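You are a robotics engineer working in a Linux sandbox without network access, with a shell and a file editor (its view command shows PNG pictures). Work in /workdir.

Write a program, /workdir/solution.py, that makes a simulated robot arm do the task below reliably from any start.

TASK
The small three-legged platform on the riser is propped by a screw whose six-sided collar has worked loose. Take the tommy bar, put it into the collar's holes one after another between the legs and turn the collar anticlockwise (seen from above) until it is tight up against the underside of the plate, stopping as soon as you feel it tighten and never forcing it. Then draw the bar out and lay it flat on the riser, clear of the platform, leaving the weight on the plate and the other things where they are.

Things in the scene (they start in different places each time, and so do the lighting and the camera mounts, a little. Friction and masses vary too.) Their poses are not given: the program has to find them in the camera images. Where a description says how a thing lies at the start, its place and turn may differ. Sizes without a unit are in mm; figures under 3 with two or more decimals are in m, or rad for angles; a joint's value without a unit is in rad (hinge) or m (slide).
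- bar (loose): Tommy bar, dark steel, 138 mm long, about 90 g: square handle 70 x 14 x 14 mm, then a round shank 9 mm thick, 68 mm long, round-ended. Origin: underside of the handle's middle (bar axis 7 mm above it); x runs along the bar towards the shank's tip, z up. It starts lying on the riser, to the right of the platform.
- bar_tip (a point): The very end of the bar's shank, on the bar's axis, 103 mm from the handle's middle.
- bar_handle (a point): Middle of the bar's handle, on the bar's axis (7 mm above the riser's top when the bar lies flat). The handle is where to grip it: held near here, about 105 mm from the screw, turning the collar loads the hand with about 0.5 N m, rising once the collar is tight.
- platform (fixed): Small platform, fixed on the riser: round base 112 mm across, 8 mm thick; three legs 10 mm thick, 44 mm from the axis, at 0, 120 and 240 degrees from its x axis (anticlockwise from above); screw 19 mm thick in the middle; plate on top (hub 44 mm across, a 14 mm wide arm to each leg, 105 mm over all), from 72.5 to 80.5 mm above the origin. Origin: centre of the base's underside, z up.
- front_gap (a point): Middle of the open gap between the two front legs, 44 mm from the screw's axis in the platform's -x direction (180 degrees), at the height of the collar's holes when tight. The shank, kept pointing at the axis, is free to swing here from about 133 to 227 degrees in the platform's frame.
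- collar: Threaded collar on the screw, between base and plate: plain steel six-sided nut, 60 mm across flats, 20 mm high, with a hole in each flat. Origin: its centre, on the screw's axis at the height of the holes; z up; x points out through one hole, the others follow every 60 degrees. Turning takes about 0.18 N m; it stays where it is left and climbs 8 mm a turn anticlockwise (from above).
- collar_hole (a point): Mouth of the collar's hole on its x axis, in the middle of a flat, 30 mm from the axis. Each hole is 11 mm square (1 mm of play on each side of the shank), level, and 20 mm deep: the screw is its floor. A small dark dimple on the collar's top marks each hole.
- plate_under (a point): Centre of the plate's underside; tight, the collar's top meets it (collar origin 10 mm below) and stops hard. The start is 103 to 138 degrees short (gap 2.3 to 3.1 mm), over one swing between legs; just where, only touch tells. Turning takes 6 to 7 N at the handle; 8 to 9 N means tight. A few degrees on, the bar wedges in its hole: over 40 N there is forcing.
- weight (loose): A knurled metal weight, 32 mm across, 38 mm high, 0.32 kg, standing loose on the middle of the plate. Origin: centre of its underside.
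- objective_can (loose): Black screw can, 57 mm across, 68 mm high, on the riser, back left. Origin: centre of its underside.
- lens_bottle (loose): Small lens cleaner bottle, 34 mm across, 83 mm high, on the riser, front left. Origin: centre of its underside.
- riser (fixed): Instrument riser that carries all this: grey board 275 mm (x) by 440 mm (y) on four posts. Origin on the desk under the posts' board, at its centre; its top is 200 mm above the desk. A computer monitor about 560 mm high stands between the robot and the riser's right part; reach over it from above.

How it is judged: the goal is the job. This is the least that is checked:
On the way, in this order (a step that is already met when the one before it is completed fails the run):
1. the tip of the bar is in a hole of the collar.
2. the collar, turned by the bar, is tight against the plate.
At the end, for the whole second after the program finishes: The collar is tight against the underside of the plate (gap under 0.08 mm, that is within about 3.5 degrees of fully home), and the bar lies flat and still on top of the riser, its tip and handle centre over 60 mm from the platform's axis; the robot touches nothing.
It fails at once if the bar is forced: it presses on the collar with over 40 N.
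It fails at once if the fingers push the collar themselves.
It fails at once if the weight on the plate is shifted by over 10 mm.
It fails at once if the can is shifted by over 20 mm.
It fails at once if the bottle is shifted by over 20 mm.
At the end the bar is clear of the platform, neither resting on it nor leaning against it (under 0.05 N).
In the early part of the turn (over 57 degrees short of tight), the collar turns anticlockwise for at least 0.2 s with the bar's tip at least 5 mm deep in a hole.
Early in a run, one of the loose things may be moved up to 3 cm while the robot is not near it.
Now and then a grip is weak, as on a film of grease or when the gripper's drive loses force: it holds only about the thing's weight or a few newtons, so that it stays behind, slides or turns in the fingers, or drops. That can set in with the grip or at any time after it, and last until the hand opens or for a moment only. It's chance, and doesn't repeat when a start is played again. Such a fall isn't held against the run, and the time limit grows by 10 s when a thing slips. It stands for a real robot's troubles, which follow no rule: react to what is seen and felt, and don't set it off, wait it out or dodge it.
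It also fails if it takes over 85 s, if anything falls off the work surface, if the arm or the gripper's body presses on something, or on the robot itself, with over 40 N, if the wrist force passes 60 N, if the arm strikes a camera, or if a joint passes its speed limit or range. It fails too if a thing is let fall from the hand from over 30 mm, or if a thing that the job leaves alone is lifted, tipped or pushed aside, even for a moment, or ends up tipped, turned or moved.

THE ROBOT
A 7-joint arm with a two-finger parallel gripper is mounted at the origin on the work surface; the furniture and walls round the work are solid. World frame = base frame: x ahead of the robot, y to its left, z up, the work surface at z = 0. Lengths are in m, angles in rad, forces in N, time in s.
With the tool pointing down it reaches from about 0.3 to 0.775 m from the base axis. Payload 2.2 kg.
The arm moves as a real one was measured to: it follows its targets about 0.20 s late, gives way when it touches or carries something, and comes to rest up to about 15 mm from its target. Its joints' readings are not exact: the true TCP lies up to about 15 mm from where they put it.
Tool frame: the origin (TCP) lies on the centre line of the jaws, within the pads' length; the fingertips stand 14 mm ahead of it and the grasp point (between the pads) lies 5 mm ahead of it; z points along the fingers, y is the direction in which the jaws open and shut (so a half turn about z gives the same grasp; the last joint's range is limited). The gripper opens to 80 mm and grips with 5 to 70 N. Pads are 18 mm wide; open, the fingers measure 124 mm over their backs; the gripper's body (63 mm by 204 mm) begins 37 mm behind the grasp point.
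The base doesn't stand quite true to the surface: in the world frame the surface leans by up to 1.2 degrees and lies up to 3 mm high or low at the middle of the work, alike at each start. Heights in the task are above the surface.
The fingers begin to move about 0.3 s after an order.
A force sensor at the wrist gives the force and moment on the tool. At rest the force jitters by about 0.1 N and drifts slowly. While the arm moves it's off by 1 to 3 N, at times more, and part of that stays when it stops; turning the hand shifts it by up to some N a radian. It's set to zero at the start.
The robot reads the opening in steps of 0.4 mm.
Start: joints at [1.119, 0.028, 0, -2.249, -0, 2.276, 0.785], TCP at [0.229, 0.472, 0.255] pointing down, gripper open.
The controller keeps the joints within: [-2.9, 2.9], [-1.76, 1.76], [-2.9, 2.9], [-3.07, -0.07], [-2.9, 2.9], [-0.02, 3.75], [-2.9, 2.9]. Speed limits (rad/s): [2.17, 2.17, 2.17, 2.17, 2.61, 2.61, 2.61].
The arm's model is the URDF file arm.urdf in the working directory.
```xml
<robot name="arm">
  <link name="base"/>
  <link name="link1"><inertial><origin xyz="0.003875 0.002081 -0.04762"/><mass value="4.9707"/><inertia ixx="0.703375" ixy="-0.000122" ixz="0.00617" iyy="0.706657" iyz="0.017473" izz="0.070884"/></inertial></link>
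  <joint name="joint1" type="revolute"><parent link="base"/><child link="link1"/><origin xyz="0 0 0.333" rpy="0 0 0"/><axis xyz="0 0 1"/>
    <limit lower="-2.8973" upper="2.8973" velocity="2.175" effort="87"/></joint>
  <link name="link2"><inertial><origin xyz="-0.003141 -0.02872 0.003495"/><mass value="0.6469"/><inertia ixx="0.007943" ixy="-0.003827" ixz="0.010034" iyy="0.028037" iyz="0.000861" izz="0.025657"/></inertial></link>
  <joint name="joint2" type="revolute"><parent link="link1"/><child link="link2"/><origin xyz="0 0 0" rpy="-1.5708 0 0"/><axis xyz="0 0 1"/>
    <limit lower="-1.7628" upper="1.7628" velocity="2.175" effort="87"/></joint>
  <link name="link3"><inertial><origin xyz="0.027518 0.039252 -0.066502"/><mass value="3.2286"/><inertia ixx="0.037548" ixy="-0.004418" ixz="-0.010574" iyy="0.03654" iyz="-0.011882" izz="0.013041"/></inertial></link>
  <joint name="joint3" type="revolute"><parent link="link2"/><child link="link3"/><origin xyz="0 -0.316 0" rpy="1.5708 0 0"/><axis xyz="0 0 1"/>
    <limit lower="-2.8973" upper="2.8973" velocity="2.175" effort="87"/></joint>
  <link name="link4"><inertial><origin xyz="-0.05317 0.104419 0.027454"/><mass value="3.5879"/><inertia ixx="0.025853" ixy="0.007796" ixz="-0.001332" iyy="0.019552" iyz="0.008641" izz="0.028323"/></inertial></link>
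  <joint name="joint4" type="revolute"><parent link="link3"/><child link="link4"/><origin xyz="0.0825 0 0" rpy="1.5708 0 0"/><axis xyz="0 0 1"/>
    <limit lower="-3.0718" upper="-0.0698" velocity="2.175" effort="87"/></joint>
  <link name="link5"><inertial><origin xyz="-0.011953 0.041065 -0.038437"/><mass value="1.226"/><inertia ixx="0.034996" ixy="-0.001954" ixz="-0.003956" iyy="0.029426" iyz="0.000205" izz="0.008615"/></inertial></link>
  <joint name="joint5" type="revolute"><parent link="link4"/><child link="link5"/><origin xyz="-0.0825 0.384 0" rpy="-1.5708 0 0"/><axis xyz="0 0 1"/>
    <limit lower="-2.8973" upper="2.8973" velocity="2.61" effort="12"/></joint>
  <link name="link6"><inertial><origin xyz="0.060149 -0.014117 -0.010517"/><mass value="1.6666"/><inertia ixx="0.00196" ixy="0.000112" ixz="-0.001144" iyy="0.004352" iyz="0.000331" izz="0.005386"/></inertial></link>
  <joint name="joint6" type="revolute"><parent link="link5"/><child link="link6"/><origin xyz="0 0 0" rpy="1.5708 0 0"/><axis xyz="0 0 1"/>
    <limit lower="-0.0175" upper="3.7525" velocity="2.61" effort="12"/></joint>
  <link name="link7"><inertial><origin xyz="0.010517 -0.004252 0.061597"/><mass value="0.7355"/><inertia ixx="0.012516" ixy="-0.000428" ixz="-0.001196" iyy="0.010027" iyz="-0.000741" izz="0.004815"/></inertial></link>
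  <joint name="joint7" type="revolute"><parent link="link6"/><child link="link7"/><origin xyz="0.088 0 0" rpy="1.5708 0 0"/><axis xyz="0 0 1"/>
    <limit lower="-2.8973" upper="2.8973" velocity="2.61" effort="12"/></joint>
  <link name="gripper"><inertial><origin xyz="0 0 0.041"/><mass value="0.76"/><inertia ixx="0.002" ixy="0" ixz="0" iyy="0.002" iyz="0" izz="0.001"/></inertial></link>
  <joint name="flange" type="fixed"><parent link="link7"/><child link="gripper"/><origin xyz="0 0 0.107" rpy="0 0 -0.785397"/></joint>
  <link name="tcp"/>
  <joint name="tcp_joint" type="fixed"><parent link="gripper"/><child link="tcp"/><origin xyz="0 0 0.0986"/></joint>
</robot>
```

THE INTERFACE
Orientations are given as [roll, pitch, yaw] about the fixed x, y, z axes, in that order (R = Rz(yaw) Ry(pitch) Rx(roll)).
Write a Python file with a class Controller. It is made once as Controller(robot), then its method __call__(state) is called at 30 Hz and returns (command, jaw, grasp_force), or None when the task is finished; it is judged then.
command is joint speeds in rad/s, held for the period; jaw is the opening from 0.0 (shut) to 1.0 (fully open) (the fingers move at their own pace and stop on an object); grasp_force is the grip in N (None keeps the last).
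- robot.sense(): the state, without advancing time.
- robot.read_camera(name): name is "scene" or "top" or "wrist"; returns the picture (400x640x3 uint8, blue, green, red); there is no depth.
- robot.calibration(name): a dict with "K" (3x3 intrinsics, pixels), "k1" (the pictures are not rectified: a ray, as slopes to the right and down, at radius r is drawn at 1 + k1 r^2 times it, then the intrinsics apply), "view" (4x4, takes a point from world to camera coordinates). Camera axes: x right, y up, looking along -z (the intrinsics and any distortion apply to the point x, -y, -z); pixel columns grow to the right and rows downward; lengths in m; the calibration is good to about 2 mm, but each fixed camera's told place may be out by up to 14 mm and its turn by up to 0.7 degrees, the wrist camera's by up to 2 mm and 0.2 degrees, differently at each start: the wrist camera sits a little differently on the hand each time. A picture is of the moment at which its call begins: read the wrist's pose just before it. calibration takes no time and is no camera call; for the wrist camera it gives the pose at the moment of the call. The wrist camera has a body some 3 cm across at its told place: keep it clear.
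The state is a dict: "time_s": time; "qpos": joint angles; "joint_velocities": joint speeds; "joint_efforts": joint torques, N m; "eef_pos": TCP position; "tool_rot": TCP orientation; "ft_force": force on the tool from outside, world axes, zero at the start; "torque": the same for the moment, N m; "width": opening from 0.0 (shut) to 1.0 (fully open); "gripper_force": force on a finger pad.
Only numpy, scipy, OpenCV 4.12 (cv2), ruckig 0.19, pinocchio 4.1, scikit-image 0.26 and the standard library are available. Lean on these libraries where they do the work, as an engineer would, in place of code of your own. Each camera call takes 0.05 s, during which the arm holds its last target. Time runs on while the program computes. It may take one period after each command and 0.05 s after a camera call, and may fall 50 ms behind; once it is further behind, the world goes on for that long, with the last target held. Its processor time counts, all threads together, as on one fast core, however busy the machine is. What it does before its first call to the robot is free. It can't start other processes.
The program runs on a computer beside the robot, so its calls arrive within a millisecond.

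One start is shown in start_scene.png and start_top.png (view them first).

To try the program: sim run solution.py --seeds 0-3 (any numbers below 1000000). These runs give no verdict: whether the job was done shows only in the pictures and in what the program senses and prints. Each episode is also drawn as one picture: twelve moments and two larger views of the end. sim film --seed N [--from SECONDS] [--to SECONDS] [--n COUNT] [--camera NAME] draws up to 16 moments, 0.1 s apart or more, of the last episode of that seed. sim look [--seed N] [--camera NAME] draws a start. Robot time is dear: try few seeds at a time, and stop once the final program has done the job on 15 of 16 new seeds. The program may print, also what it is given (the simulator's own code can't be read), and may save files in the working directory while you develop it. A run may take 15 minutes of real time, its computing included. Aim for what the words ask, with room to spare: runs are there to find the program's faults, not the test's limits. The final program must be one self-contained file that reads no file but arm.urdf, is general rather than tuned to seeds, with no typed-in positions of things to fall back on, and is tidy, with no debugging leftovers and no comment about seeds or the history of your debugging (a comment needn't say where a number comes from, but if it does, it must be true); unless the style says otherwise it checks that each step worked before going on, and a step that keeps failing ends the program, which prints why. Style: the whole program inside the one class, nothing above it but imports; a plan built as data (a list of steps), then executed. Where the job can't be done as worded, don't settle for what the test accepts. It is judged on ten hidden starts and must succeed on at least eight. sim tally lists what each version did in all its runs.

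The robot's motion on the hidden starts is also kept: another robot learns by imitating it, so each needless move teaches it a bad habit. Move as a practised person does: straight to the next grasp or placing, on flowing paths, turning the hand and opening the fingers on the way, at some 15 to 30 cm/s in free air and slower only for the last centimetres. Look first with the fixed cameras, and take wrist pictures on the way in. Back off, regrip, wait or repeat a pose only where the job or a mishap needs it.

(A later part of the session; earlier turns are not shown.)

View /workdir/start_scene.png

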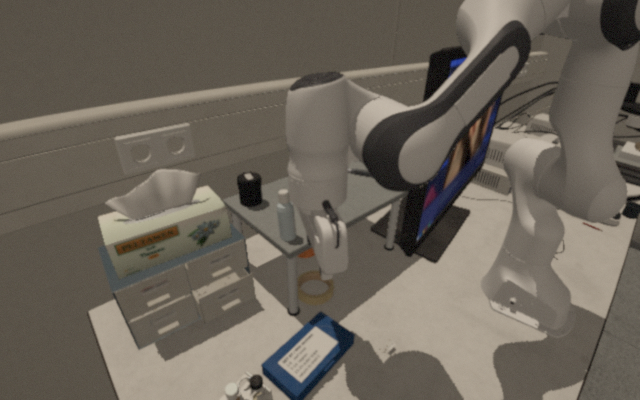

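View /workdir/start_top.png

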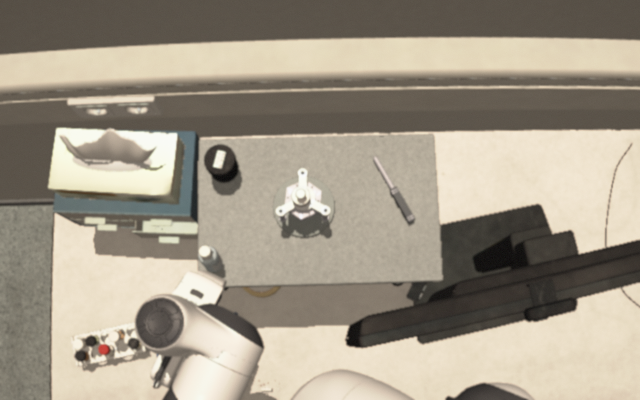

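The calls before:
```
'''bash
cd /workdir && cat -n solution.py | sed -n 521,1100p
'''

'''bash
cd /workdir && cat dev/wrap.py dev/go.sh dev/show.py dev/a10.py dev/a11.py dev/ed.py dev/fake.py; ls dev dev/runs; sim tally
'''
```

```text
   521	        balls, best = self._balls()[1], (-np.inf,)
   522	        for lean in np.radians([0, 12, 24, 35]):
   523	            rooms = []
   524	            for heading in headings:
   525	                out, inside = ({**self.goal, **self._at_hole(heading, back), "lean": lean}
   526	                               for back in (self.TIP_OUT, self.TIP_IN))
   527	                handle = out["aim"] - np.outer(np.linspace(0.08, self.TIP_OUT + 0.135, 6), self._ahead(heading))
   528	                gaps = np.linalg.norm(handle[:, None] - balls[:, :3], axis=2) - balls[:, 3] - 0.01
   529	                rooms.append(min(gaps.min(initial=1.0), self._monitor_room(self._pose(out)),
   530	                                 *(self._hand_room(self._pose(c), 0.014, balls) for c in (out, inside))))
   531	            rooms = np.interp(fine, headings, rooms)
   532	            for first, last in itertools.combinations(range(len(fine)), 2):
   533	                width = fine[last] - fine[first]
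   534	                if width > self.HOLE_STEP + np.radians(3):
   535	                    room = rooms[first:last + 1].min()
   536	                    merit = min(room, 0.012) + 0.01 * width - 0.004 * lean
   537	                    best = max(best, (merit, lean, fine[first], fine[last], room))
   538	        _, self.lean, self.first_heading, self.last_heading, self.dbg_room = best
   539	
   540	    def _transfer(self, delay, **goal):
   541	        """A stroke at carrying height, bowed away from the monitor if need be; returns the time at which it ends."""
   542	        start, end = dict(self.goal), {**self.goal, **goal}
   543	        span = np.linalg.norm(self._pose(end).translation - self._pose(start).translation)
   544	        duration = max(0.7 + span / 0.27, 0.5 + abs(end["heading"] - start["heading"]) / 1.1)
   545	        for bow in np.outer((0, 0.015, 0.03, 0.045), [1, 0, 0]):
   546	            rooms = []
   547	            for u, share in ((0.2, 0.85), (0.5, 1.0), (0.8, 0.85)):
   548	                c = {name: start[name] + u * (end[name] - start[name]) for name in start}
   549	                rooms.append(self._monitor_room(self._pose({**c, "aim": c["aim"] + share * bow})))
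   550	            if min(rooms) > min(0.012, self._monitor_room(self._pose(start)), self._monitor_room(self._pose(end))):
   551	                break
   552	        self._move(duration / 2, delay, aim=start["aim"] + bow)
   553	        self._move(duration / 2, delay + duration / 2, aim=start["aim"])
   554	        return self._move(duration, delay, **goal)
   555	
   556	    def _raised(self, point, height=None):
   557	        return np.r_[point[:2], self.axis[2] + (self.CARRY_HEIGHT if height is None else height)]
   558	
   559	    # ------------------------------------------------------------------ steps
   560	
   561	    def _survey(self):
   562	        q = self.state["qpos"]
   563	        view = self._picture("top", self._told_pose("top"))
   564	        found = self._find_legs(view, self._under_camera(view, self.RISER_TOP + self.PLATE_TOP), (0.3, 0.45), 0.001)
   565	        if found is None:
   566	            raise self.Mishap("the platform is not to be seen")
   567	        self.cal = np.r_[np.zeros(15), found[0][:2], self.RISER_TOP, found[1]]
   568	        self.covariance = np.diag(np.repeat([0.015, 0.015, 0.0012, 0.002, 0.012, 0.004, 0.04], [7, 2, 3, 3, 2, 1, 1]) ** 2)
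   569	        self.wrist_mount = (self._told_pose("wrist") * self._hand(q, self.cal)).inverse()
   570	        self.top_axis = self.axis.copy()
   571	        bar = self._find_bar(view, self.axis + [0, -0.17, self.BAR_HALF], 0.14, np.radians(np.arange(0, 180, 5)))
   572	        if bar is None:
   573	            raise self.Mishap("the bar is not to be seen")
   574	        self.bar = bar[0] - self.axis, bar[1]
   575	        end, way = self._find_monitor(view)
   576	        self.monitor = end - self.axis[:2], way
   577	        self.loose = {}
   578	        self._see_loose_things(view)
   579	        self.sightings, self.dimples, self.turned, self.efforts = 0, [], 0.0, []
   580	        self.grip_width, self.grip_force, self.home, self.hole, self.misses = None, self.GRIP_FORCE, None, None, 0
   581	
   582	        hand, hold = self._hand(q, self.cal), self._hold_at(self.GRIP_AHEAD)
   583	        self.goal = self._over(hand.act(np.array([0, 0, hold[2]])), self.state["tool_rot"][2], hold)
   584	        self.goal.update(elbow=0.0, arm=np.zeros(9))
   585	        self.strokes, self.opening, self.touching, self.lean = [], 0.08, False, 0.0
   586	        self.shoulder_start, self.target, self.posture = q[:2], q, np.r_[self.SHOULDER_OUT, 1.2, -2.3, 1.4, 1.3, 0]
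   587	        self.state = self.robot.sense()
   588	        self.history, self.period = deque([(self.now - self.DT, q)], 8), self.DT
   589	        self.speed, self.sliding, self.trim, self.load = np.zeros(7), np.zeros(7), np.zeros(7), np.zeros(6)
   590	        yield from self._tick()
   591	
   592	    def _see_loose_things(self, view):
   593	        """Where the can and the bottle stand, from the platform's axis."""
   594	        axis = self.top_axis[:2]
   595	        can = self._find_can(view, axis + self.loose.get("can", [-0.02, 0.13]), 0.04 if "can" in self.loose else 0.13)
   596	        if can is not None:
   597	            self.loose["can"] = can - axis
   598	        others = [axis + 0.7 * (head - self.axis)[:2] for head in self._leg_heads(self.cal)]
   599	        others += [axis + self.loose["can"]] if "can" in self.loose else []
   600	        near, half = (self.loose["bottle"], 0.055) if "bottle" in self.loose else ([-0.09, 0.13], 0.1)
   601	        bottle = self._find_bottle(view, axis + near, half, others)
   602	        if bottle is not None:
   603	            self.loose["bottle"] = bottle - axis
   604	
   605	    def _set_out(self):
   606	        """Rises and crosses over the platform to the bar, while the elbow swings out round the monitor's end."""
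   607	        grasp, self.opening = self._choose_grasp()
   608	        for third in range(3):
   609	            self._move(1.2, 0.6 * third, elbow=(third + 1) / 3)
   610	        self._move(1.0, aim=self._raised(self.goal["aim"], self.CARRY_HEIGHT + 0.02))
   611	        via = np.clip(grasp["aim"][0], self.axis[0] - 0.06, self.axis[0] - 0.02), self.axis[1]
   612	        self._move(2.8, 0.5, aim=np.r_[via, self.goal["aim"][2]], heading=grasp["heading"])
   613	        self.arrival = self._move(1.9, 2.1, aim=np.r_[grasp["aim"][:2], self.goal["aim"][2]])
   614	        while self.now < self.arrival - 0.85:
   615	            if np.linalg.norm(self.state["eef_pos"][:2] - via) < 0.09:
   616	                yield from self._watch_platform()
   617	            yield from self._until(self.now + 0.17)
   618	        if self.sightings < 2:
   619	            raise self.Mishap("the wrist camera has not found the platform")
   620	
   621	    def _tip_frame(self, middle, heading):
   622	        return pin.SE3(pin.rpy.rpyToMatrix(0, 0, heading), middle + self.HANDLE_TO_TIP * self._ahead(heading))
   623	
   624	    def _see_bar(self, view):
   625	        """Finds the lying bar near its last place; the stripes on its handle then give its pose and height."""
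   626	        found = self._find_bar(view, self.axis + self.bar[0], 0.045, self.bar[1] + np.radians(np.arange(-28, 29, 4)))
   627	        if found is None:
   628	            return False
   629	        middle, heading = found[0], self.bar[1] + self._wrap(found[1] - self.bar[1], np.pi)
   630	        camera = view.from_work.inverse().translation
   631	        for reach in (0.014, 0.004):
   632	            frame = self._tip_frame(middle, heading)
   633	            shifts = [self._find_stripes(view, frame, end, reach, 0.6 * reach) for end in (1, -1)]
   634	            if any(shift is None for shift in shifts):
   635	                return False
   636	            front, rear = (middle + frame.rotation @ (shift + [end * self.HANDLE_TO_STRIPES, 0, self.BAR_HALF])
   637	                           for shift, end in zip(shifts, (1, -1)))
   638	            scale = 2 * self.HANDLE_TO_STRIPES / np.linalg.norm(front - rear)
   639	            middle = camera + scale * ((front + rear) / 2 - camera) - [0, 0, self.BAR_HALF]
   640	            heading += self._wrap(np.angle((front - rear) @ [1, 1j, 0]) - heading)
   641	        if abs(middle[2] - self.axis[2] - self.BAR_HALF) > 0.012:
   642	            return False
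   643	        self.bar = middle - self.axis, heading
   644	        return True
   645	
   646	    def _pick_up(self):
   647	        yield from self._until(self.arrival - 0.7)
   648	        self._see_bar((yield from self._look()))
   649	        grasp, self.opening = self._choose_grasp()
   650	        rest = 0.6 + np.linalg.norm((grasp["aim"] - self.goal["aim"])[:2]) / 0.1
   651	        self._move(rest, **{**grasp, "aim": np.r_[grasp["aim"][:2], self.goal["aim"][2]]}, arm=self.cal[:9])
   652	        end = self._move(1.5, max(rest - 0.8, 0), aim=grasp["aim"])
   653	        yield from self._until(end - 0.85)
   654	        if not self._see_bar((yield from self._look())):
   655	            raise self.Mishap("the bar is not where it was seen")
   656	        grasp, self.opening = self._choose_grasp()
   657	        if np.linalg.norm(grasp["aim"] - self.goal["aim"]) > 0.01:
   658	            self._brake()
   659	            self._move(0.7, **{**grasp, "aim": np.r_[grasp["aim"][:2], self.goal["aim"][2]]})
   660	            end = self._move(1.0, 0.4, aim=grasp["aim"])
   661	        self._move(0.6, **grasp)
   662	        yield from self._until(end - 0.25)
   663	        self.opening = 0.0
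   664	        if self.home is None:
   665	            self.home = dict(self.goal)
   666	            yield from self._until(end + 0.1)
   667	            self._see_loose_things(self._picture("top", self._told_pose("top")))
   668	            yield from self._tick()
   669	            self._choose_swing()
   670	        yield from self._close()
   671	        self._move(1.0, aim=self._raised(self.goal["aim"]))
   672	
   673	    def _close(self):
   674	        """Grips the handle and measures where it has come to lie in the hand."""
   675	        self.opening, self.grip_force, ordered = 0.0, self.GRIP_FORCE, self.now
   676	        while self.state["gripper_force"] < 0.8 * self.GRIP_FORCE or self.width > 0.017:
   677	            if self.now > ordered + 1.3:
   678	                raise self.Slip("the fingers do not grip the handle firmly")
   679	            yield from self._tick()
   680	        view = yield from self._look()
   681	        meant, tip = self._pose(self.goal) * self._held(self.goal["hold"]), self._tip()
   682	        askew = np.cross(meant.rotation[:, 0], tip.rotation[:, 0])[2]
   683	        frame = pin.SE3(pin.rpy.rpyToMatrix(0, 0, askew) @ meant.rotation, meant.translation)
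   684	        shift = self._find_stripes(view, frame, 1, 0.02, 0.004)
   685	        if shift is None or self.width < 0.011:
   686	            raise self.Slip("the handle is not between the fingers")
   687	        self.tip_in_camera = view.from_work * frame * pin.SE3(np.eye(3), shift)
   688	        self.grip_width = self.width
   689	
   690	    def _shift_in_hand(self, view):
   691	        """How far the bar seems to have moved since it was gripped, or None if it is not to be seen."""
   692	        return self._find_stripes(view._replace(from_work=pin.SE3.Identity()), self.tip_in_camera, 1, 0.03, 0.002)
   693	
   694	    def _check_hold(self):
   695	        """Looks at the platform and at the bar in the hand; a doubtful picture is taken again."""
   696	        for _ in range(2):
   697	            shift = self._shift_in_hand((yield from self._watch_platform()))
   698	            if shift is not None and abs(shift[0]) < 0.0006:
   699	                self.tip_in_camera = self.tip_in_camera * pin.SE3(np.eye(3), shift * [0, 0.3, 0])
   700	                return
   701	        raise self.Slip("the bar has moved in the fingers")
   702	
   703	    def _next_hole(self):
   704	        """The heading of the hole that leaves the longest swing."""
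   705	        holes = self._holes()
   706	        if holes is None:
   707	            raise self.Mishap("the collar's dimples are not to be seen")
   708	        first = self.first_heading - np.radians(1)
   709	        return first + (holes - first) % self.HOLE_STEP
   710	
   711	    def _carry(self):
   712	        heading = self._next_hole()
   713	        end = self._transfer(0.45, **self._at_hole(heading, 0.02, self.CARRY_HEIGHT), **self._latest())
   714	        for time in (self.now + 0.4, end - 0.55):
   715	            yield from self._until(time)
   716	            yield from self._check_hold()
   717	        heading += self._wrap(self._holes() - heading, self.HOLE_STEP)
   718	        self._move(0.6, **self._at_hole(heading, self.TIP_OUT, self.CARRY_HEIGHT), **self._latest())
   719	        end = self._move(1.25, **self._at_hole(heading, self.TIP_OUT))
   720	        yield from self._until(end - 0.75)
   721	        yield from self._check_hold()
   722	        heading += self._wrap(self._holes() - heading, self.HOLE_STEP)
   723	        self._move(0.55, **self._at_hole(heading, self.TIP_OUT), **self._latest())
   724	        yield from self._until(end - 0.15)
   725	
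   726	    def _felt(self, turn):
   727	        """The force and the moment on the bar since the last zeroing, in the axes of turn."""
   728	        return (self.load - self.zero).reshape(2, 3) @ turn
   729	
   730	    def _depth(self):
   731	        """How far the tip is past the hole's mouth."""
   732	        tip = self._tip()
   733	        return self.MOUTH_RADIUS - (self.axis - tip.translation)[:2] @ tip.rotation[:2, 0]
   734	
   735	    def _insert(self):
   736	        """Slides the tip in, yielding to the hole's edges."""
   737	        self.hole = self.goal["heading"]
   738	        turn = pin.rpy.rpyToMatrix(0, 0, self.hole)
   739	        end = self._move(1.1, back=self.TIP_IN)
   740	        yield from self._until(self.now + 0.3)
   741	        self.zero, self.touching = self.load.copy(), True
   742	        while self.now < end or (self._depth() < 0.012 and self.now < end + 0.5):
   743	            yield from self._tick()
   744	            force = self._felt(turn)[0]
   745	            give = (force - np.clip(force, -1.2, 1.2)) * [0, 1, 1]
   746	            self.goal["aim"] = self.goal["aim"] + turn @ give * 0.003 * self.DT
   747	            if force[0] < -10:
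   748	                break
   749	        self.dimples = []
   750	        yield from self._check_hold()
   751	        if self._depth() < 0.011:
   752	            self.dimples = self.dimples or [self.hole]
   753	            raise self.Mishap("the bar has not gone into the hole")
   754	        self._note_collar(self.hole)
   755	        self.misses = 0
   756	
   757	    def _note_collar(self, expected):
   758	        """Takes the heading of the hole in use from the dimples just seen, or else as expected."""
   759	        off = self._wrap(self._holes() - expected, self.HOLE_STEP) if self.dimples else np.inf
   760	        self.dbg_note = np.degrees([expected, off])
   761	        self.hole = expected + (off if abs(off) < np.radians(8) else 0.0)
   762	        self.dimples = [self.hole]
   763	
   764	    def _mouth(self):
   765	        """The point of the bar that is in the hole's mouth, and the heading from there to the axis."""
   766	        tip = self._tip()
   767	        mouth = tip.translation - tip.rotation[:, 0] * self._depth()
   768	        return mouth, np.angle((self.axis - mouth) @ [1, 1j, 0])
   769	
   770	    def _turn(self):
   771	        """Pushes the collar round with a metered force until the swing ends or the collar stops.
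   772	
   773	        The bar is to bear on the hole's mouth only. A moment about the mouth means that the tip bears too,
   774	        which multiplies the forces in the hole, so the hand is turned until that moment is gone.
   775	        """
   776	        start, turned, began = self.hole, self.turned, self.now
   777	        height = self.goal["aim"][2] - self.axis[2] - self._hole_height()
   778	        aside = (self.goal["aim"] - self.axis) * [1, 1, 0]
   779	        pace = deque([self.goal["heading"]] * 5, 5)
   780	        track = deque(maxlen=8)
   781	        force = rate = lag = ease = 0.0
   782	        stopped = False
   783	        while True:
   784	            mouth, bearing = self._mouth()
   785	            self.hole = max(bearing - np.radians(3.5), self.hole)
   786	            self.turned = turned + self.hole - start
   787	            self.dimples = [self.hole]
   788	            track.append(bearing)
   789	            moving = (track[-1] - track[0]) / (len(track) * self.DT)
   790	            hand = self._hand(self.state["qpos"], self.cal)
   791	            felt, moment = self._felt(hand.rotation * [1, -1, -1])
   792	            wedge = felt[1] * hand.actInv(mouth)[0] - moment[2]
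   793	            level = self._felt(pin.rpy.rpyToMatrix(0, 0, bearing))[0]
   794	            effort = level[1]
   795	            if moving > 0.2 and self.now > began + 1:
   796	                self.efforts.append(effort)
   797	            limit = max(np.median(self.efforts[-30:] or [0]) + 2.5, 8.5 if wedge > -0.05 else 12)
   798	            if self.turned < self.LEAST_TURN - np.radians(10):
   799	                limit = 13
   800	            self.dbg_turn = (self.now, bearing, self.goal["heading"], force, effort, wedge, moving, ease)
   801	            stopped = (effort > limit and moving < 0.1) or force > 15 or (wedge > 0.25 and moving < 0.1)
   802	            if stopped or bearing > self.last_heading - 0.005:
   803	                break
   804	
   805	            wanted = np.radians(32 if self.turned < self.LEAST_TURN - 0.25 else 22)
   806	            rate = min(rate + 1.2 * self.DT * (self.now > began + 0.3), wanted, 0.12 + 3 * (self.last_heading - bearing))
   807	            if self.now < began + 0.44:
   808	                pace[-1] += 0.3 * max(bearing - pace[-1], 0)
   809	            leash = bearing + rate * self.LAG + 0.04 - pace[-1]
   810	            pace.append(pace[-1] + np.clip(0.3 * leash, 0, rate * self.DT))
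   811	            force += self.DT * (14 if self.now < began + 0.44 else 65 * (pace[0] - bearing))
   812	            lag += 0.3 * (pace[0] - bearing - lag)
   813	            ease = np.clip(ease + 1.2 * self.DT * (wedge - np.clip(wedge, -0.04, 0.04)), -0.05, 0.1)
   814	            height += 0.002 * self.DT * (level[2] - np.clip(level[2], -2, 2))
   815	            aside *= 0.93
   816	            heading = pace[-1] - lag - ease
   817	            aim = aside + self.MOUTH_RADIUS * (self._ahead(heading) - self._ahead(pace[-1]))
   818	            self.goal.update(heading=heading, aim=self.axis + aim + [0, 0, self._hole_height() + height])
   819	            yield from self._tick(push=(force * self._ahead(bearing - np.pi / 2), mouth))
   820	
   821	        self.dbg_turn = None
   822	        self.tight = stopped and self.turned > self.LEAST_TURN - np.radians(10)
   823	        self._move(0.3, heading=self.hole + 0.02, aim=np.r_[self.axis[:2], self.goal["aim"][2]])
   824	        for share in np.linspace(0.85, 0, 7):
   825	            yield from self._tick(push=(share * force * self._ahead(bearing - np.pi / 2), mouth))
   826	        self.dimples = []
   827	        try:
   828	            yield from self._check_hold()
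   829	        except self.Slip:
   830	            self.tight = False
   831	            raise
   832	        finally:
   833	            self._note_collar(self.hole)
   834	            self.turned = turned + self.hole - start
   835	        if stopped and not self.tight:
   836	            raise self.Mishap("the collar sticks before it can be tight")
   837	
   838	    def _withdraw(self):
   839	        self._move(0.3, heading=self.hole)
   840	        end = self._move(0.8, back=self.TIP_OUT)
   841	        yield from self._until(end - 0.2)
   842	        yield from self._check_hold()
   843	        self.touching, self.hole = False, None
   844	
   845	    def _change_hole(self):
   846	        if self.turned > self.MOST_TURN + np.radians(25):
   847	            raise self.Mishap("the collar turns on and on without tightening")
   848	        end = self._move(1.45, **self._at_hole(self._next_hole(), self.TIP_OUT), **self._latest())
   849	        yield from self._until(end - 0.15)
   850	
   851	    def _lay_down(self):
   852	        """Puts the bar back where it lay at first, lets go and rises."""
   853	        high = self._raised(self.goal["aim"])
   854	        self._move(0.8, aim=high)
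   855	        end = self._transfer(0.45, **{**self.home, "aim": self._raised(self.home["aim"])})
   856	        end = self._move(1.45, end - 0.6 - self.now, aim=self.home["aim"])
   857	        yield from self._until(end - 0.45)
   858	        self.zero, self.touching = self.load.copy(), True
   859	        while self.now < end - 0.15 or self._tip().translation[2] > self.home["aim"][2] + 0.012:
   860	            if self._felt(np.eye(3))[0, 2] > 2.5:
   861	                self.grip_width, self.grip_force = None, 5.0
   862	            if self.now > end + 0.5:
   863	                break
   864	            yield from self._tick()
   865	        self.grip_width, self.opening, self.touching = None, 0.04, False
   866	        yield from self._until(self.now + 0.5)
   867	        middle = self.home["aim"] - (self.HANDLE_TO_TIP - self.home["hold"][0]) * self._ahead(self.home["heading"])
   868	        self.bar = middle - self.axis, self.home["heading"]
   869	        self.arrival = self._move(0.9, aim=self._raised(self.home["aim"], 0.09)) + 0.7
   870	        yield from self._until(self.arrival - 0.7)
   871	
   872	    def _bar_room(self):
   873	        """The gap between the lying bar and the rim of the platform's base."""
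   874	        middle, heading = self.bar
   875	        points = middle + np.outer(np.linspace(-0.035, self.HANDLE_TO_TIP, 15), self._ahead(heading))
   876	        return np.linalg.norm(points[:, :2], axis=1).min() - 0.056 - self.BAR_HALF
   877	
   878	    def _check_end(self):
   879	        if not self._see_bar((yield from self._look())) or self._bar_room() < 0.005:
   880	            raise self.Mishap("the bar does not lie flat and clear of the platform")
   881	        print(f"Done: the collar is tight after {np.degrees(self.turned):.0f} degrees and the bar is laid down.")
   882	
   883	    # ------------------------------------------------------------------ steps after a mishap
   884	
   885	    def _back_off(self):
   886	        """Comes out of the hole, or away from the collar's flat to try a little higher, lower or aside."""
   887	        end = self._move(0.7, back=self.TIP_OUT)
   888	        yield from self._until(end)
   889	        self.touching, self.hole = False, None
   890	        heading = self._next_hole()
   891	        up, left = ((0.0035, 0), (-0.0035, 0), (0, 0.0035), (0, -0.0035))[self.misses % 4]
   892	        self.misses += 1
   893	        goal = self._at_hole(heading, self.TIP_OUT, self._hole_height() + up)
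   894	        goal["aim"] = goal["aim"] + left * self._ahead(heading + np.pi / 2)
   895	        yield from self._until(self._move(0.5 + abs(heading - self.goal["heading"]), **goal, **self._latest()))
   896	
   897	    def _regrip(self):
   898	        """Pushes the bar home, lets it sag until it hangs in the hole by itself, and takes hold afresh."""
   899	        sag, floor = np.radians(7.5), 0.0105
   900	        hanging = {**self._at_hole(self.hole, floor, self._hole_height() + 0.003), "pitch": sag}
   901	        shift = self._shift_in_hand((yield from self._look()))
   902	        if shift is not None and self.width > 0.011:
   903	            if self._depth() + shift[0] < 0.002:
   904	                self.hole = None
   905	                raise self.Slip("the bar is loose in the fingers, outside the hole")
   906	            hold = self.goal["hold"] + [shift[0], 0, 0, 0, 0]
   907	            self._move(0.7, **self._at_hole(self.hole, floor), hold=hold)
   908	            yield from self._until(self._move(0.7, 0.5, **hanging) - 0.2)
   909	        self.opening = 0.032
   910	        yield from self._until(self.now + 0.55)
   911	        self.touching = False
   912	        yield from self._until(self._move(0.7, **hanging, hold=self._hold_at(self.GRIP_AHEAD)) + 0.15)
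   913	        view = yield from self._look()
   914	        frame = self._pose(self.goal) * self._held(self.goal["hold"])
   915	        shift = self._find_stripes(view, frame, 1, 0.025, 0.006)
   916	        if shift is None:
   917	            self.hole = None
   918	            raise self.Slip("the bar does not hang in the hole")
   919	        self.zero = self.load - [0, 0, 0.9, 0, 0, 0]
   920	        yield from self._close()
   921	        self.touching = True
   922	        yield from self._until(self._move(0.7, **self._at_hole(self.hole, self.TIP_IN), **self._latest()))
   923	
   924	    def _search(self):
   925	        """Looks for the bar from above where the hand is, then with the top camera, then from above its first place."""
   926	        self.opening, self.touching, self.hole = 0.05, False, None
   927	        yield from self._until(self._move(0.9, aim=self._raised(self.goal["aim"], self.CARRY_HEIGHT + 0.02), pitch=0.0))
   928	        headings = np.radians(np.arange(0, 180, 6))
   929	        for place in ("here", "top", "home"):
   930	            if place == "home" and self.home is not None:
   931	                yield from self._until(self._transfer(0.0, **{**self.home, "aim": self._raised(self.home["aim"])}))
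   932	            if place == "top":
   933	                view = self._picture("top", self._told_pose("top") * pin.SE3(np.eye(3), self.top_axis - self.axis))
   934	                centre, half = self.axis + [-0.04, -0.05, self.BAR_HALF], 0.2
   935	            else:
   936	                view = yield from self._look()
   937	                centre, half = self._raised(self.state["eef_pos"], self.BAR_HALF), 0.13
   938	            found = self._find_bar(view, centre, half, headings, least=0.55)
   939	            yield from self._tick()
   940	            if found is not None:
   941	                self.bar = found[0] - self.axis, self._wrap(found[1] - 0.5) + 0.5
   942	                return
   943	        raise self.Mishap("the bar is not to be found")
   944	
   945	    def _approach(self):
   946	        grasp, self.opening = self._choose_grasp()
   947	        self.arrival = self._transfer(0.0, **{**grasp, "aim": self._raised(grasp["aim"])}, arm=self.cal[:9]) + 0.4
   948	        yield from self._tick()
   949	
   950	    # ------------------------------------------------------------------ the plan
   951	
   952	    def _plan(self, start):
   953	        """The steps from the named start to the end of the job."""
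   954	        swing = [self._insert, self._turn, self._withdraw]
   955	        more = [self._change_hole, *swing] * 4
   956	        ending = [self._lay_down, self._check_end]
   957	        job = [self._pick_up, self._carry, *swing, *more, *ending]
   958	        return deque({
   959	            "beginning": [self._survey, self._set_out, *job],
   960	            "missed": [self._back_off, *swing, *more, *ending],
   961	            "slipped in the hole": [self._regrip, self._turn, self._withdraw, *more, *ending],
   962	            "slipped in the hand": ending if self.tight else [self._lay_down, *job],
   963	            "lost": [self._search],
   964	            "found": [self._check_end] if self.tight else [self._approach, *job],
   965	            "found at the platform": [self._approach, self._pick_up,
   966	                                      *(ending if self.tight else [self._lay_down, *job])],
   967	        }[start])
   968	
   969	    def _next_start(self, step, mishap):
   970	        """Where to take the job up again after step has failed, or None if it cannot be."""
   971	        if step in (self._survey, self._set_out, self._change_hole):
   972	            return None
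   973	        self._brake()
   974	        if self.hole is not None and not isinstance(mishap, self.Slip):
   975	            return "missed"
   976	        self.grip_width = None
   977	        if self.hole is not None:
   978	            return "slipped in the hole"
   979	        if step != self._pick_up and self.opening == 0 and self.width > 0.011:
   980	            return "slipped in the hand"
   981	        return "lost"
   982	
   983	    def _execute(self):
   984	        plan, failures = self._plan("beginning"), Counter()
   985	        tightening = (self._carry, self._change_hole, self._insert, self._turn)
   986	        while plan:
   987	            step = plan.popleft()
   988	            self.step = step.__name__
   989	            if step in tightening and self.tight or step == self._withdraw and self.hole is None:
   990	                continue
   991	            try:
   992	                yield from step()
   993	                if step == self._search:
   994	                    plan = self._plan("found" if self._bar_room() > 0.005 else "found at the platform")
   995	            except self.Mishap as mishap:
   996	                failures[step] += 1
   997	                start = self._next_start(step, mishap) if failures[step] < self.MOST_FAILURES else None
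   998	                print(f"{step.__name__.strip('_')}: {mishap};", "giving up." if start is None else "recovering.")
   999	                if start is None:
  1000	                    return
  1001	                plan = self._plan(start)
```

```text

import pickle, time, traceback, os
Base=Controller
class Rob:
    def __init__(s,r,c): s.r=r;s.c=c
    def __getattr__(s,k): return getattr(s.r,k)
    def read_camera(s,n):
        st=s.r.sense();cal=s.r.calibration(n);im=s.r.read_camera(n);c=s.c
        c.pics.append(dict(name=n,st=st,c=cal,im=im,cal=np.copy(getattr(c,'cal',0)),step=getattr(c,'step',''),goal=dict(getattr(c,'goal',{})),bar=getattr(c,'bar',None)));return im
class Controller(Base):
    def __init__(s,r):
        s.pics=[];s.log=[];s.laststep=None;s.dbg_turn=None;s.cals=[];s.shifts=[];s.notes=[];s.steps=[];Base.__init__(s,Rob(r,s))
    def _calibrate(s,v):
        s.dbg_cal=None;r=Base._calibrate(s,v);s.cals.append((round(s.now,1),s.dbg_cal and (s.dbg_cal[0],round(float(s.dbg_cal[1]),1))));return r
    def _shift_in_hand(s,v):
        r=Base._shift_in_hand(s,v);s.shifts.append((round(s.now,1),None if r is None else (r[:2]*1e3).round(2).tolist(),round(float(s.dbg_stripe),2)));return r
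    def _note_collar(s,e):
        Base._note_collar(s,e);s.notes.append(s.dbg_note.round(1).tolist())
    def _see_bar(s,v):
        r=Base._see_bar(s,v);print('   see_bar',r,(s.bar[0]*1e3).round(1),round(np.degrees(s.bar[1]),1),round(s.dbg,2),round(getattr(s,'dbg_stripe',0),2));return r
    def __call__(s,st):
        if 'hook' in globals(): hook(s,st)
        try: c=Base.__call__(s,st)
        except Exception: traceback.print_exc();print(traceback.format_exc());c=None
        if 'hook2' in globals() and c is not None: c=hook2(s,st,c)
        if s.step!=s.laststep or c is None:
            s.laststep=s.step;s.steps.append('%.1f%s(%.0f)'%(st['time_s'],s.step,np.degrees(getattr(s,'turned',0))))
        if c is not None:
            s.log.append(dict(st=st,cmd=c[0],err=s.error,course=s._course(),tip=s._tip().homogeneous,axis=s.axis.copy(),turn=s.dbg_turn,step=s.step,cal=s.cal.copy(),trim=s.trim.copy()))
        else:
            np.set_printoptions(precision=4,suppress=True,linewidth=200)
            print(*s.steps);print('shifts',s.shifts);print('collar',s.notes);print('hold',s.home and s.home['hold'],hasattr(s,'tip_in_camera') and s._latest()['hold']);print('cal',s.cal);print([x for x in s.cals if x[1]]);print('swing',np.degrees([getattr(s,k,0) for k in('lean','first_heading','last_heading')]),getattr(s,'dbg_room',0),'loose',s.loose)
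            n=len([f for f in os.listdir('/workdir/dev/runs')])
            pickle.dump((s.log,s.pics,s.wrist_mount.homogeneous),open('/workdir/dev/runs/%03d.pkl'%n,'wb'));print('saved',n)
        return c
cd /workdir; cat solution.py dev/wrap.py $2 > dev/trial.py; sim run dev/trial.py --seeds $1
from dev.col import *
import sys
def load(n): return pickle.load(open('dev/runs/%03d.pkl'%int(n),'rb'))
if __name__=='__main__':
    log,pics,_=load(sys.argv[1])
    if len(sys.argv)>2: log=[l for l in log if float(sys.argv[2])<=l['st']['time_s']<=float(sys.argv[3])]
    g=lambda k:np.array([l['st'][k] for l in log]);G=lambda k:np.array([l[k] for l in log]);t=g('time_s')
    T=np.array([l['turn'] or [np.nan]*8 for l in log]);tip=G('tip');d=G('axis')-tip[:,:3,3];ax=tip[:,:3,0]
    rel=np.c_[(d[:,:2]*ax[:,:2]).sum(1),d[:,0]*ax[:,1]-d[:,1]*ax[:,0],-d[:,2]-.061].clip(-.008,.042)*1e3
    rows=[('speed',np.linalg.norm(np.gradient(g('eef_pos'),t,axis=0),axis=1)),('tip back,side,up',rel),('F',g('ft_force')),('M',g('torque')),('width,grip',np.c_[(g('width')*80).clip(0,20),g('gripper_force')/5]),('clr',[clr(l['st']['qpos']+l['cal'][:7]).min() for l in log])]
    if np.isfinite(T).any(): rows+=[('cmdF,F,wedge/.011,lead deg,ease',np.c_[T[:,3:5],T[:,5]/.011,np.degrees(T[:,2]-T[:,1]),np.degrees(T[:,7])]),('bearing,rate',np.degrees(T[:,[1,6]]))]
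    plot(t,rows,H=175)
    W=[p for p in pics if p['name']=='wrist'];ims=[]
    for p in W[:24]:
        im=cv2.resize(np.uint8(255*(p['im']/255)**.7),None,fx=.75,fy=.75,interpolation=cv2.INTER_AREA);cv2.putText(im,'%d %.1f %s'%(len(ims),p['st']['time_s'],p['step']),(5,290),0,.6,(0,0,255));ims.append(im)
    ims+=[ims[0]*0]*(-len(ims)%4);cv2.imwrite('dev/w.png',np.vstack([np.hstack(ims[i:i+4]) for i in range(0,len(ims),4)]))
from dev.show import *
log,pics,_=load(sys.argv[1])
for l in log:
    t=l['st']['time_s']
    if any(a<t<b for a,b in eval(sys.argv[2])) and int(round(t*30))%int(sys.argv[3])==0:
        st=l['st'];R=Ro.from_euler('xyz',st['tool_rot']).as_matrix()@np.diag([1,-1,-1]);T=l['tip'];d=l['axis']-T[:3,3];ax=T[:3,0]
        print('%.2f'%t,(st['ft_force']@R).round(1),(st['torque']@R).round(2),'back %.1f side %.1f z %.1f'%(1e3*d[:2]@ax[:2],1e3*(d[0]*ax[1]-d[1]*ax[0]),-1e3*d[2]),np.degrees(pin.rpy.matrixToRpy(T[:3,:3])).round(1),'ref %.1f'%np.degrees(l['course']['heading']),round(st['width']*80,1),np.round(l['turn'][3],1) if l['turn'] else '')
from dev.show import *
from solution import Controller
def mk(n):
    log,pics,wm=load(n);c=Controller(None);c.wrist_mount=pin.SE3(wm);c.cal=log[-1]['cal']
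    W=[p for p in pics if p['name']=='wrist']
    for p in W: p['v']=c.View(cv2.cvtColor(p['im'],6).astype(np.float32),p['c']['K'],p['c']['k1'],c._wrist_from_work(p['st']['qpos'],c.cal))
    return c,W,log
if __name__=='__main__':
  c,W,log=mk(0);ims=[]
  for i in (2,4,5,12,6,7,8,9,11):
    p=W[i];v=p['v']
    if i in (2,4,5,12): cen=c.axis+W[6]['bar'][0]+[0,0,.007];h=W[6]['bar'][1]
    else:
        v=v._replace(from_work=v.from_work*c._hand(p['st']['qpos'],c.cal)*c._held(p['goal']['hold']));cen=np.array([-.103,0,.007]);h=0
    g=c._plan_view(v,cen+.035*c._ahead(h),(.085,.016),.0002,h)[0];im=np.dstack([np.uint8(np.clip((g-3.4)*120,0,255))]*3)
    for x in range(0,851,50): im[:6,x]=(0,0,255)
    im[80,::10]=(0,255,0);im[:20,250]=(0,255,0)
    pr=g[62:98].mean(0);d=pr-(np.roll(pr,8)+np.roll(pr,-8))/2
    print(i,[round((k-250)*.2,1) for k in range(10,500) if d[k]>.08 and d[k]==d[k-6:k+7].max()])
    ims.append(im)
  cv2.imwrite('dev/w.png',cv2.resize(np.vstack(ims),None,fx=1.3,fy=1.3))
class Ed:
    def __init__(s,f='solution.py'): s.f=f;s.s=open(f).read()
    def rep(s,a,b):
        assert s.s.count(a)==1,(s.s.count(a),a);s.s=s.s.replace(a,b)
    def between(s,a,b,new):
        i=s.s.index(a);j=s.s.index(b,i) if b else len(s.s);s.s=s.s[:i]+new+s.s[j:]
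    def save(s): open(s.f,'w').write(s.s)
# dry run on the offline arm model, replaying seed 0's top picture, to catch coding errors
from dev.arm import *
import sys
from solution import Controller
pr=pickle.load(open(glob.glob('dev/probe_*.pkl')[0],'rb'))
def fk(q): pin.framesForwardKinematics(m,D,q);return D.oMf[F].homogeneous.copy()
W=np.zeros(6);col=[.2,0,0]
class R:
    def __init__(s): s.a=Arm(pr['st']['qpos']);s.t=0;s.X=pr['wrist'][1]['view']@fk(s.a.q);s.w=1
    def sense(s):
        T=fk(s.a.q);return dict(time_s=s.t,qpos=s.a.q.copy(),eef_pos=T[:3,3],tool_rot=pin.rpy.matrixToRpy(T[:3,:3]),ft_force=W[:3].copy(),torque=W[3:].copy(),width=max(s.w,.175),gripper_force=70.*(s.w==0))
    def calibration(s,n):
        c=dict(pr[n][1])
        if n=='wrist': c['view']=s.X@np.linalg.inv(fk(s.a.q))
        return c
    def read_camera(s,n): s.a.step(np.zeros(7),12);s.t+=.05;return pr[n][0]
class C(Controller):
    def _calibrate(s,v): s.sightings+=1;s.dimples=[col[0]];return None
    def _see_bar(s,v): return True
    def _find_stripes(s,*a): return np.zeros(3)
r=R();c=C(r);L=[]
def ext(T):
    W[:]=0;col[1]=0
    if getattr(c,'grip_width',None) is None: return W
    tip=T.act(np.array([.088,float(sys.argv[1])*1e-3,.0108]));ax=T.rotation[:,0];d=(c.axis-tip)
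    if abs(d[2]+.061)>.01 or np.hypot(*d[:2])>.026: return W
    for it in range(30):
        h=col[0]+np.round((np.arctan2(ax[1],ax[0])-col[0])/1.0472)*1.0472;n=np.array([np.sin(h),-np.cos(h),0]);tq=0;W[:]=0;col[1]=0
        for P in (tip-.0045*ax,tip+ax*(d[:2]@ax[:2]-.03)):
            e=(P-c.axis)@n;f=(1.5e4)*(e-np.clip(e,-.001,.001));tq+=f*np.hypot(*(P-c.axis)[:2]);W[:]+=np.r_[-f*n,np.cross(P-T.translation,-f*n)];col[1]+=abs(f)
        if tq<.195 or col[0]>.2+2.1: break
        col[0]+=(tq-.19)/20
    return W
r.a.ext=ext
while r.t<40:
    o=c(r.sense())
    if o is None: break
    r.a.step(o[0]);r.t+=1/30;r.w=o[1];L.append((r.t,fk(r.a.q)[:3,3],r.a.v.copy(),o[0],c.error,clr(r.a.q).min(),[col[1],*((*c.dbg_turn[3:5],c.dbg_turn[5]/.011) if getattr(c,'dbg_turn',0) else (0,0,0))],np.degrees([(col[0]+.6)%1.0472-.6,*(c.dbg_turn[1:3] if getattr(c,'dbg_turn',0) else (0,0))])))
g=lambda i:np.array([l[i] for l in L])
plot(g(0),[('p',g(1)),('speed',np.linalg.norm(np.gradient(g(1),g(0),axis=0),axis=1)),('v',g(2)),('cmd',g(3)),('err',g(4)),('clr',g(5)),('F',g(6)),('ang',g(7))],H=180)
print(c.lean,c.first_heading,c.last_heading,c.dbg_room,c.home)
dev:
a1.py
a10.py
a11.py
a12.py
a13.py
a2.py
a3.py
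a4.py
a5.py
a6.py
a7.py
a8.py
a9.py
arm.py
b2.png
b3.png
c2.py
c3.py
c4.py
c5.py
col.py
ed.py
ex1.pkl
ex1.py
fake.py
go.sh
k1.py
obs.pkl
part1.py
probe.py
probe_1799213181755.pkl
runs
s.png
show.py
t.png
t1.py
t2.png
t2.py
trial.py
tune.py
u.py
w.png
wrap.py

dev/runs:
000.pkl
001.pkl
002.pkl
003.pkl
004.pkl
version 1, dev/probe.py: 1 runs, on seeds 0; peak wrist force 0 N, highest fall 0 mm, largest shift of a thing to be left alone 0 mm
version 2, dev/ex1.py: 1 runs, on seeds 0; peak wrist force 2 N, highest fall 0 mm, largest shift of a thing to be left alone 0 mm
version 3, dev/trial.py: 1 runs, on seeds 0; peak wrist force 14 N, highest fall 0 mm, largest shift of a thing to be left alone 0 mm
version 4, dev/trial.py: 4 runs, on seeds 0,2,8,12; peak wrist force 11 N, highest fall 0 mm, largest shift of a thing to be left alone 0 mm
The program as it stands hasn't run.
```

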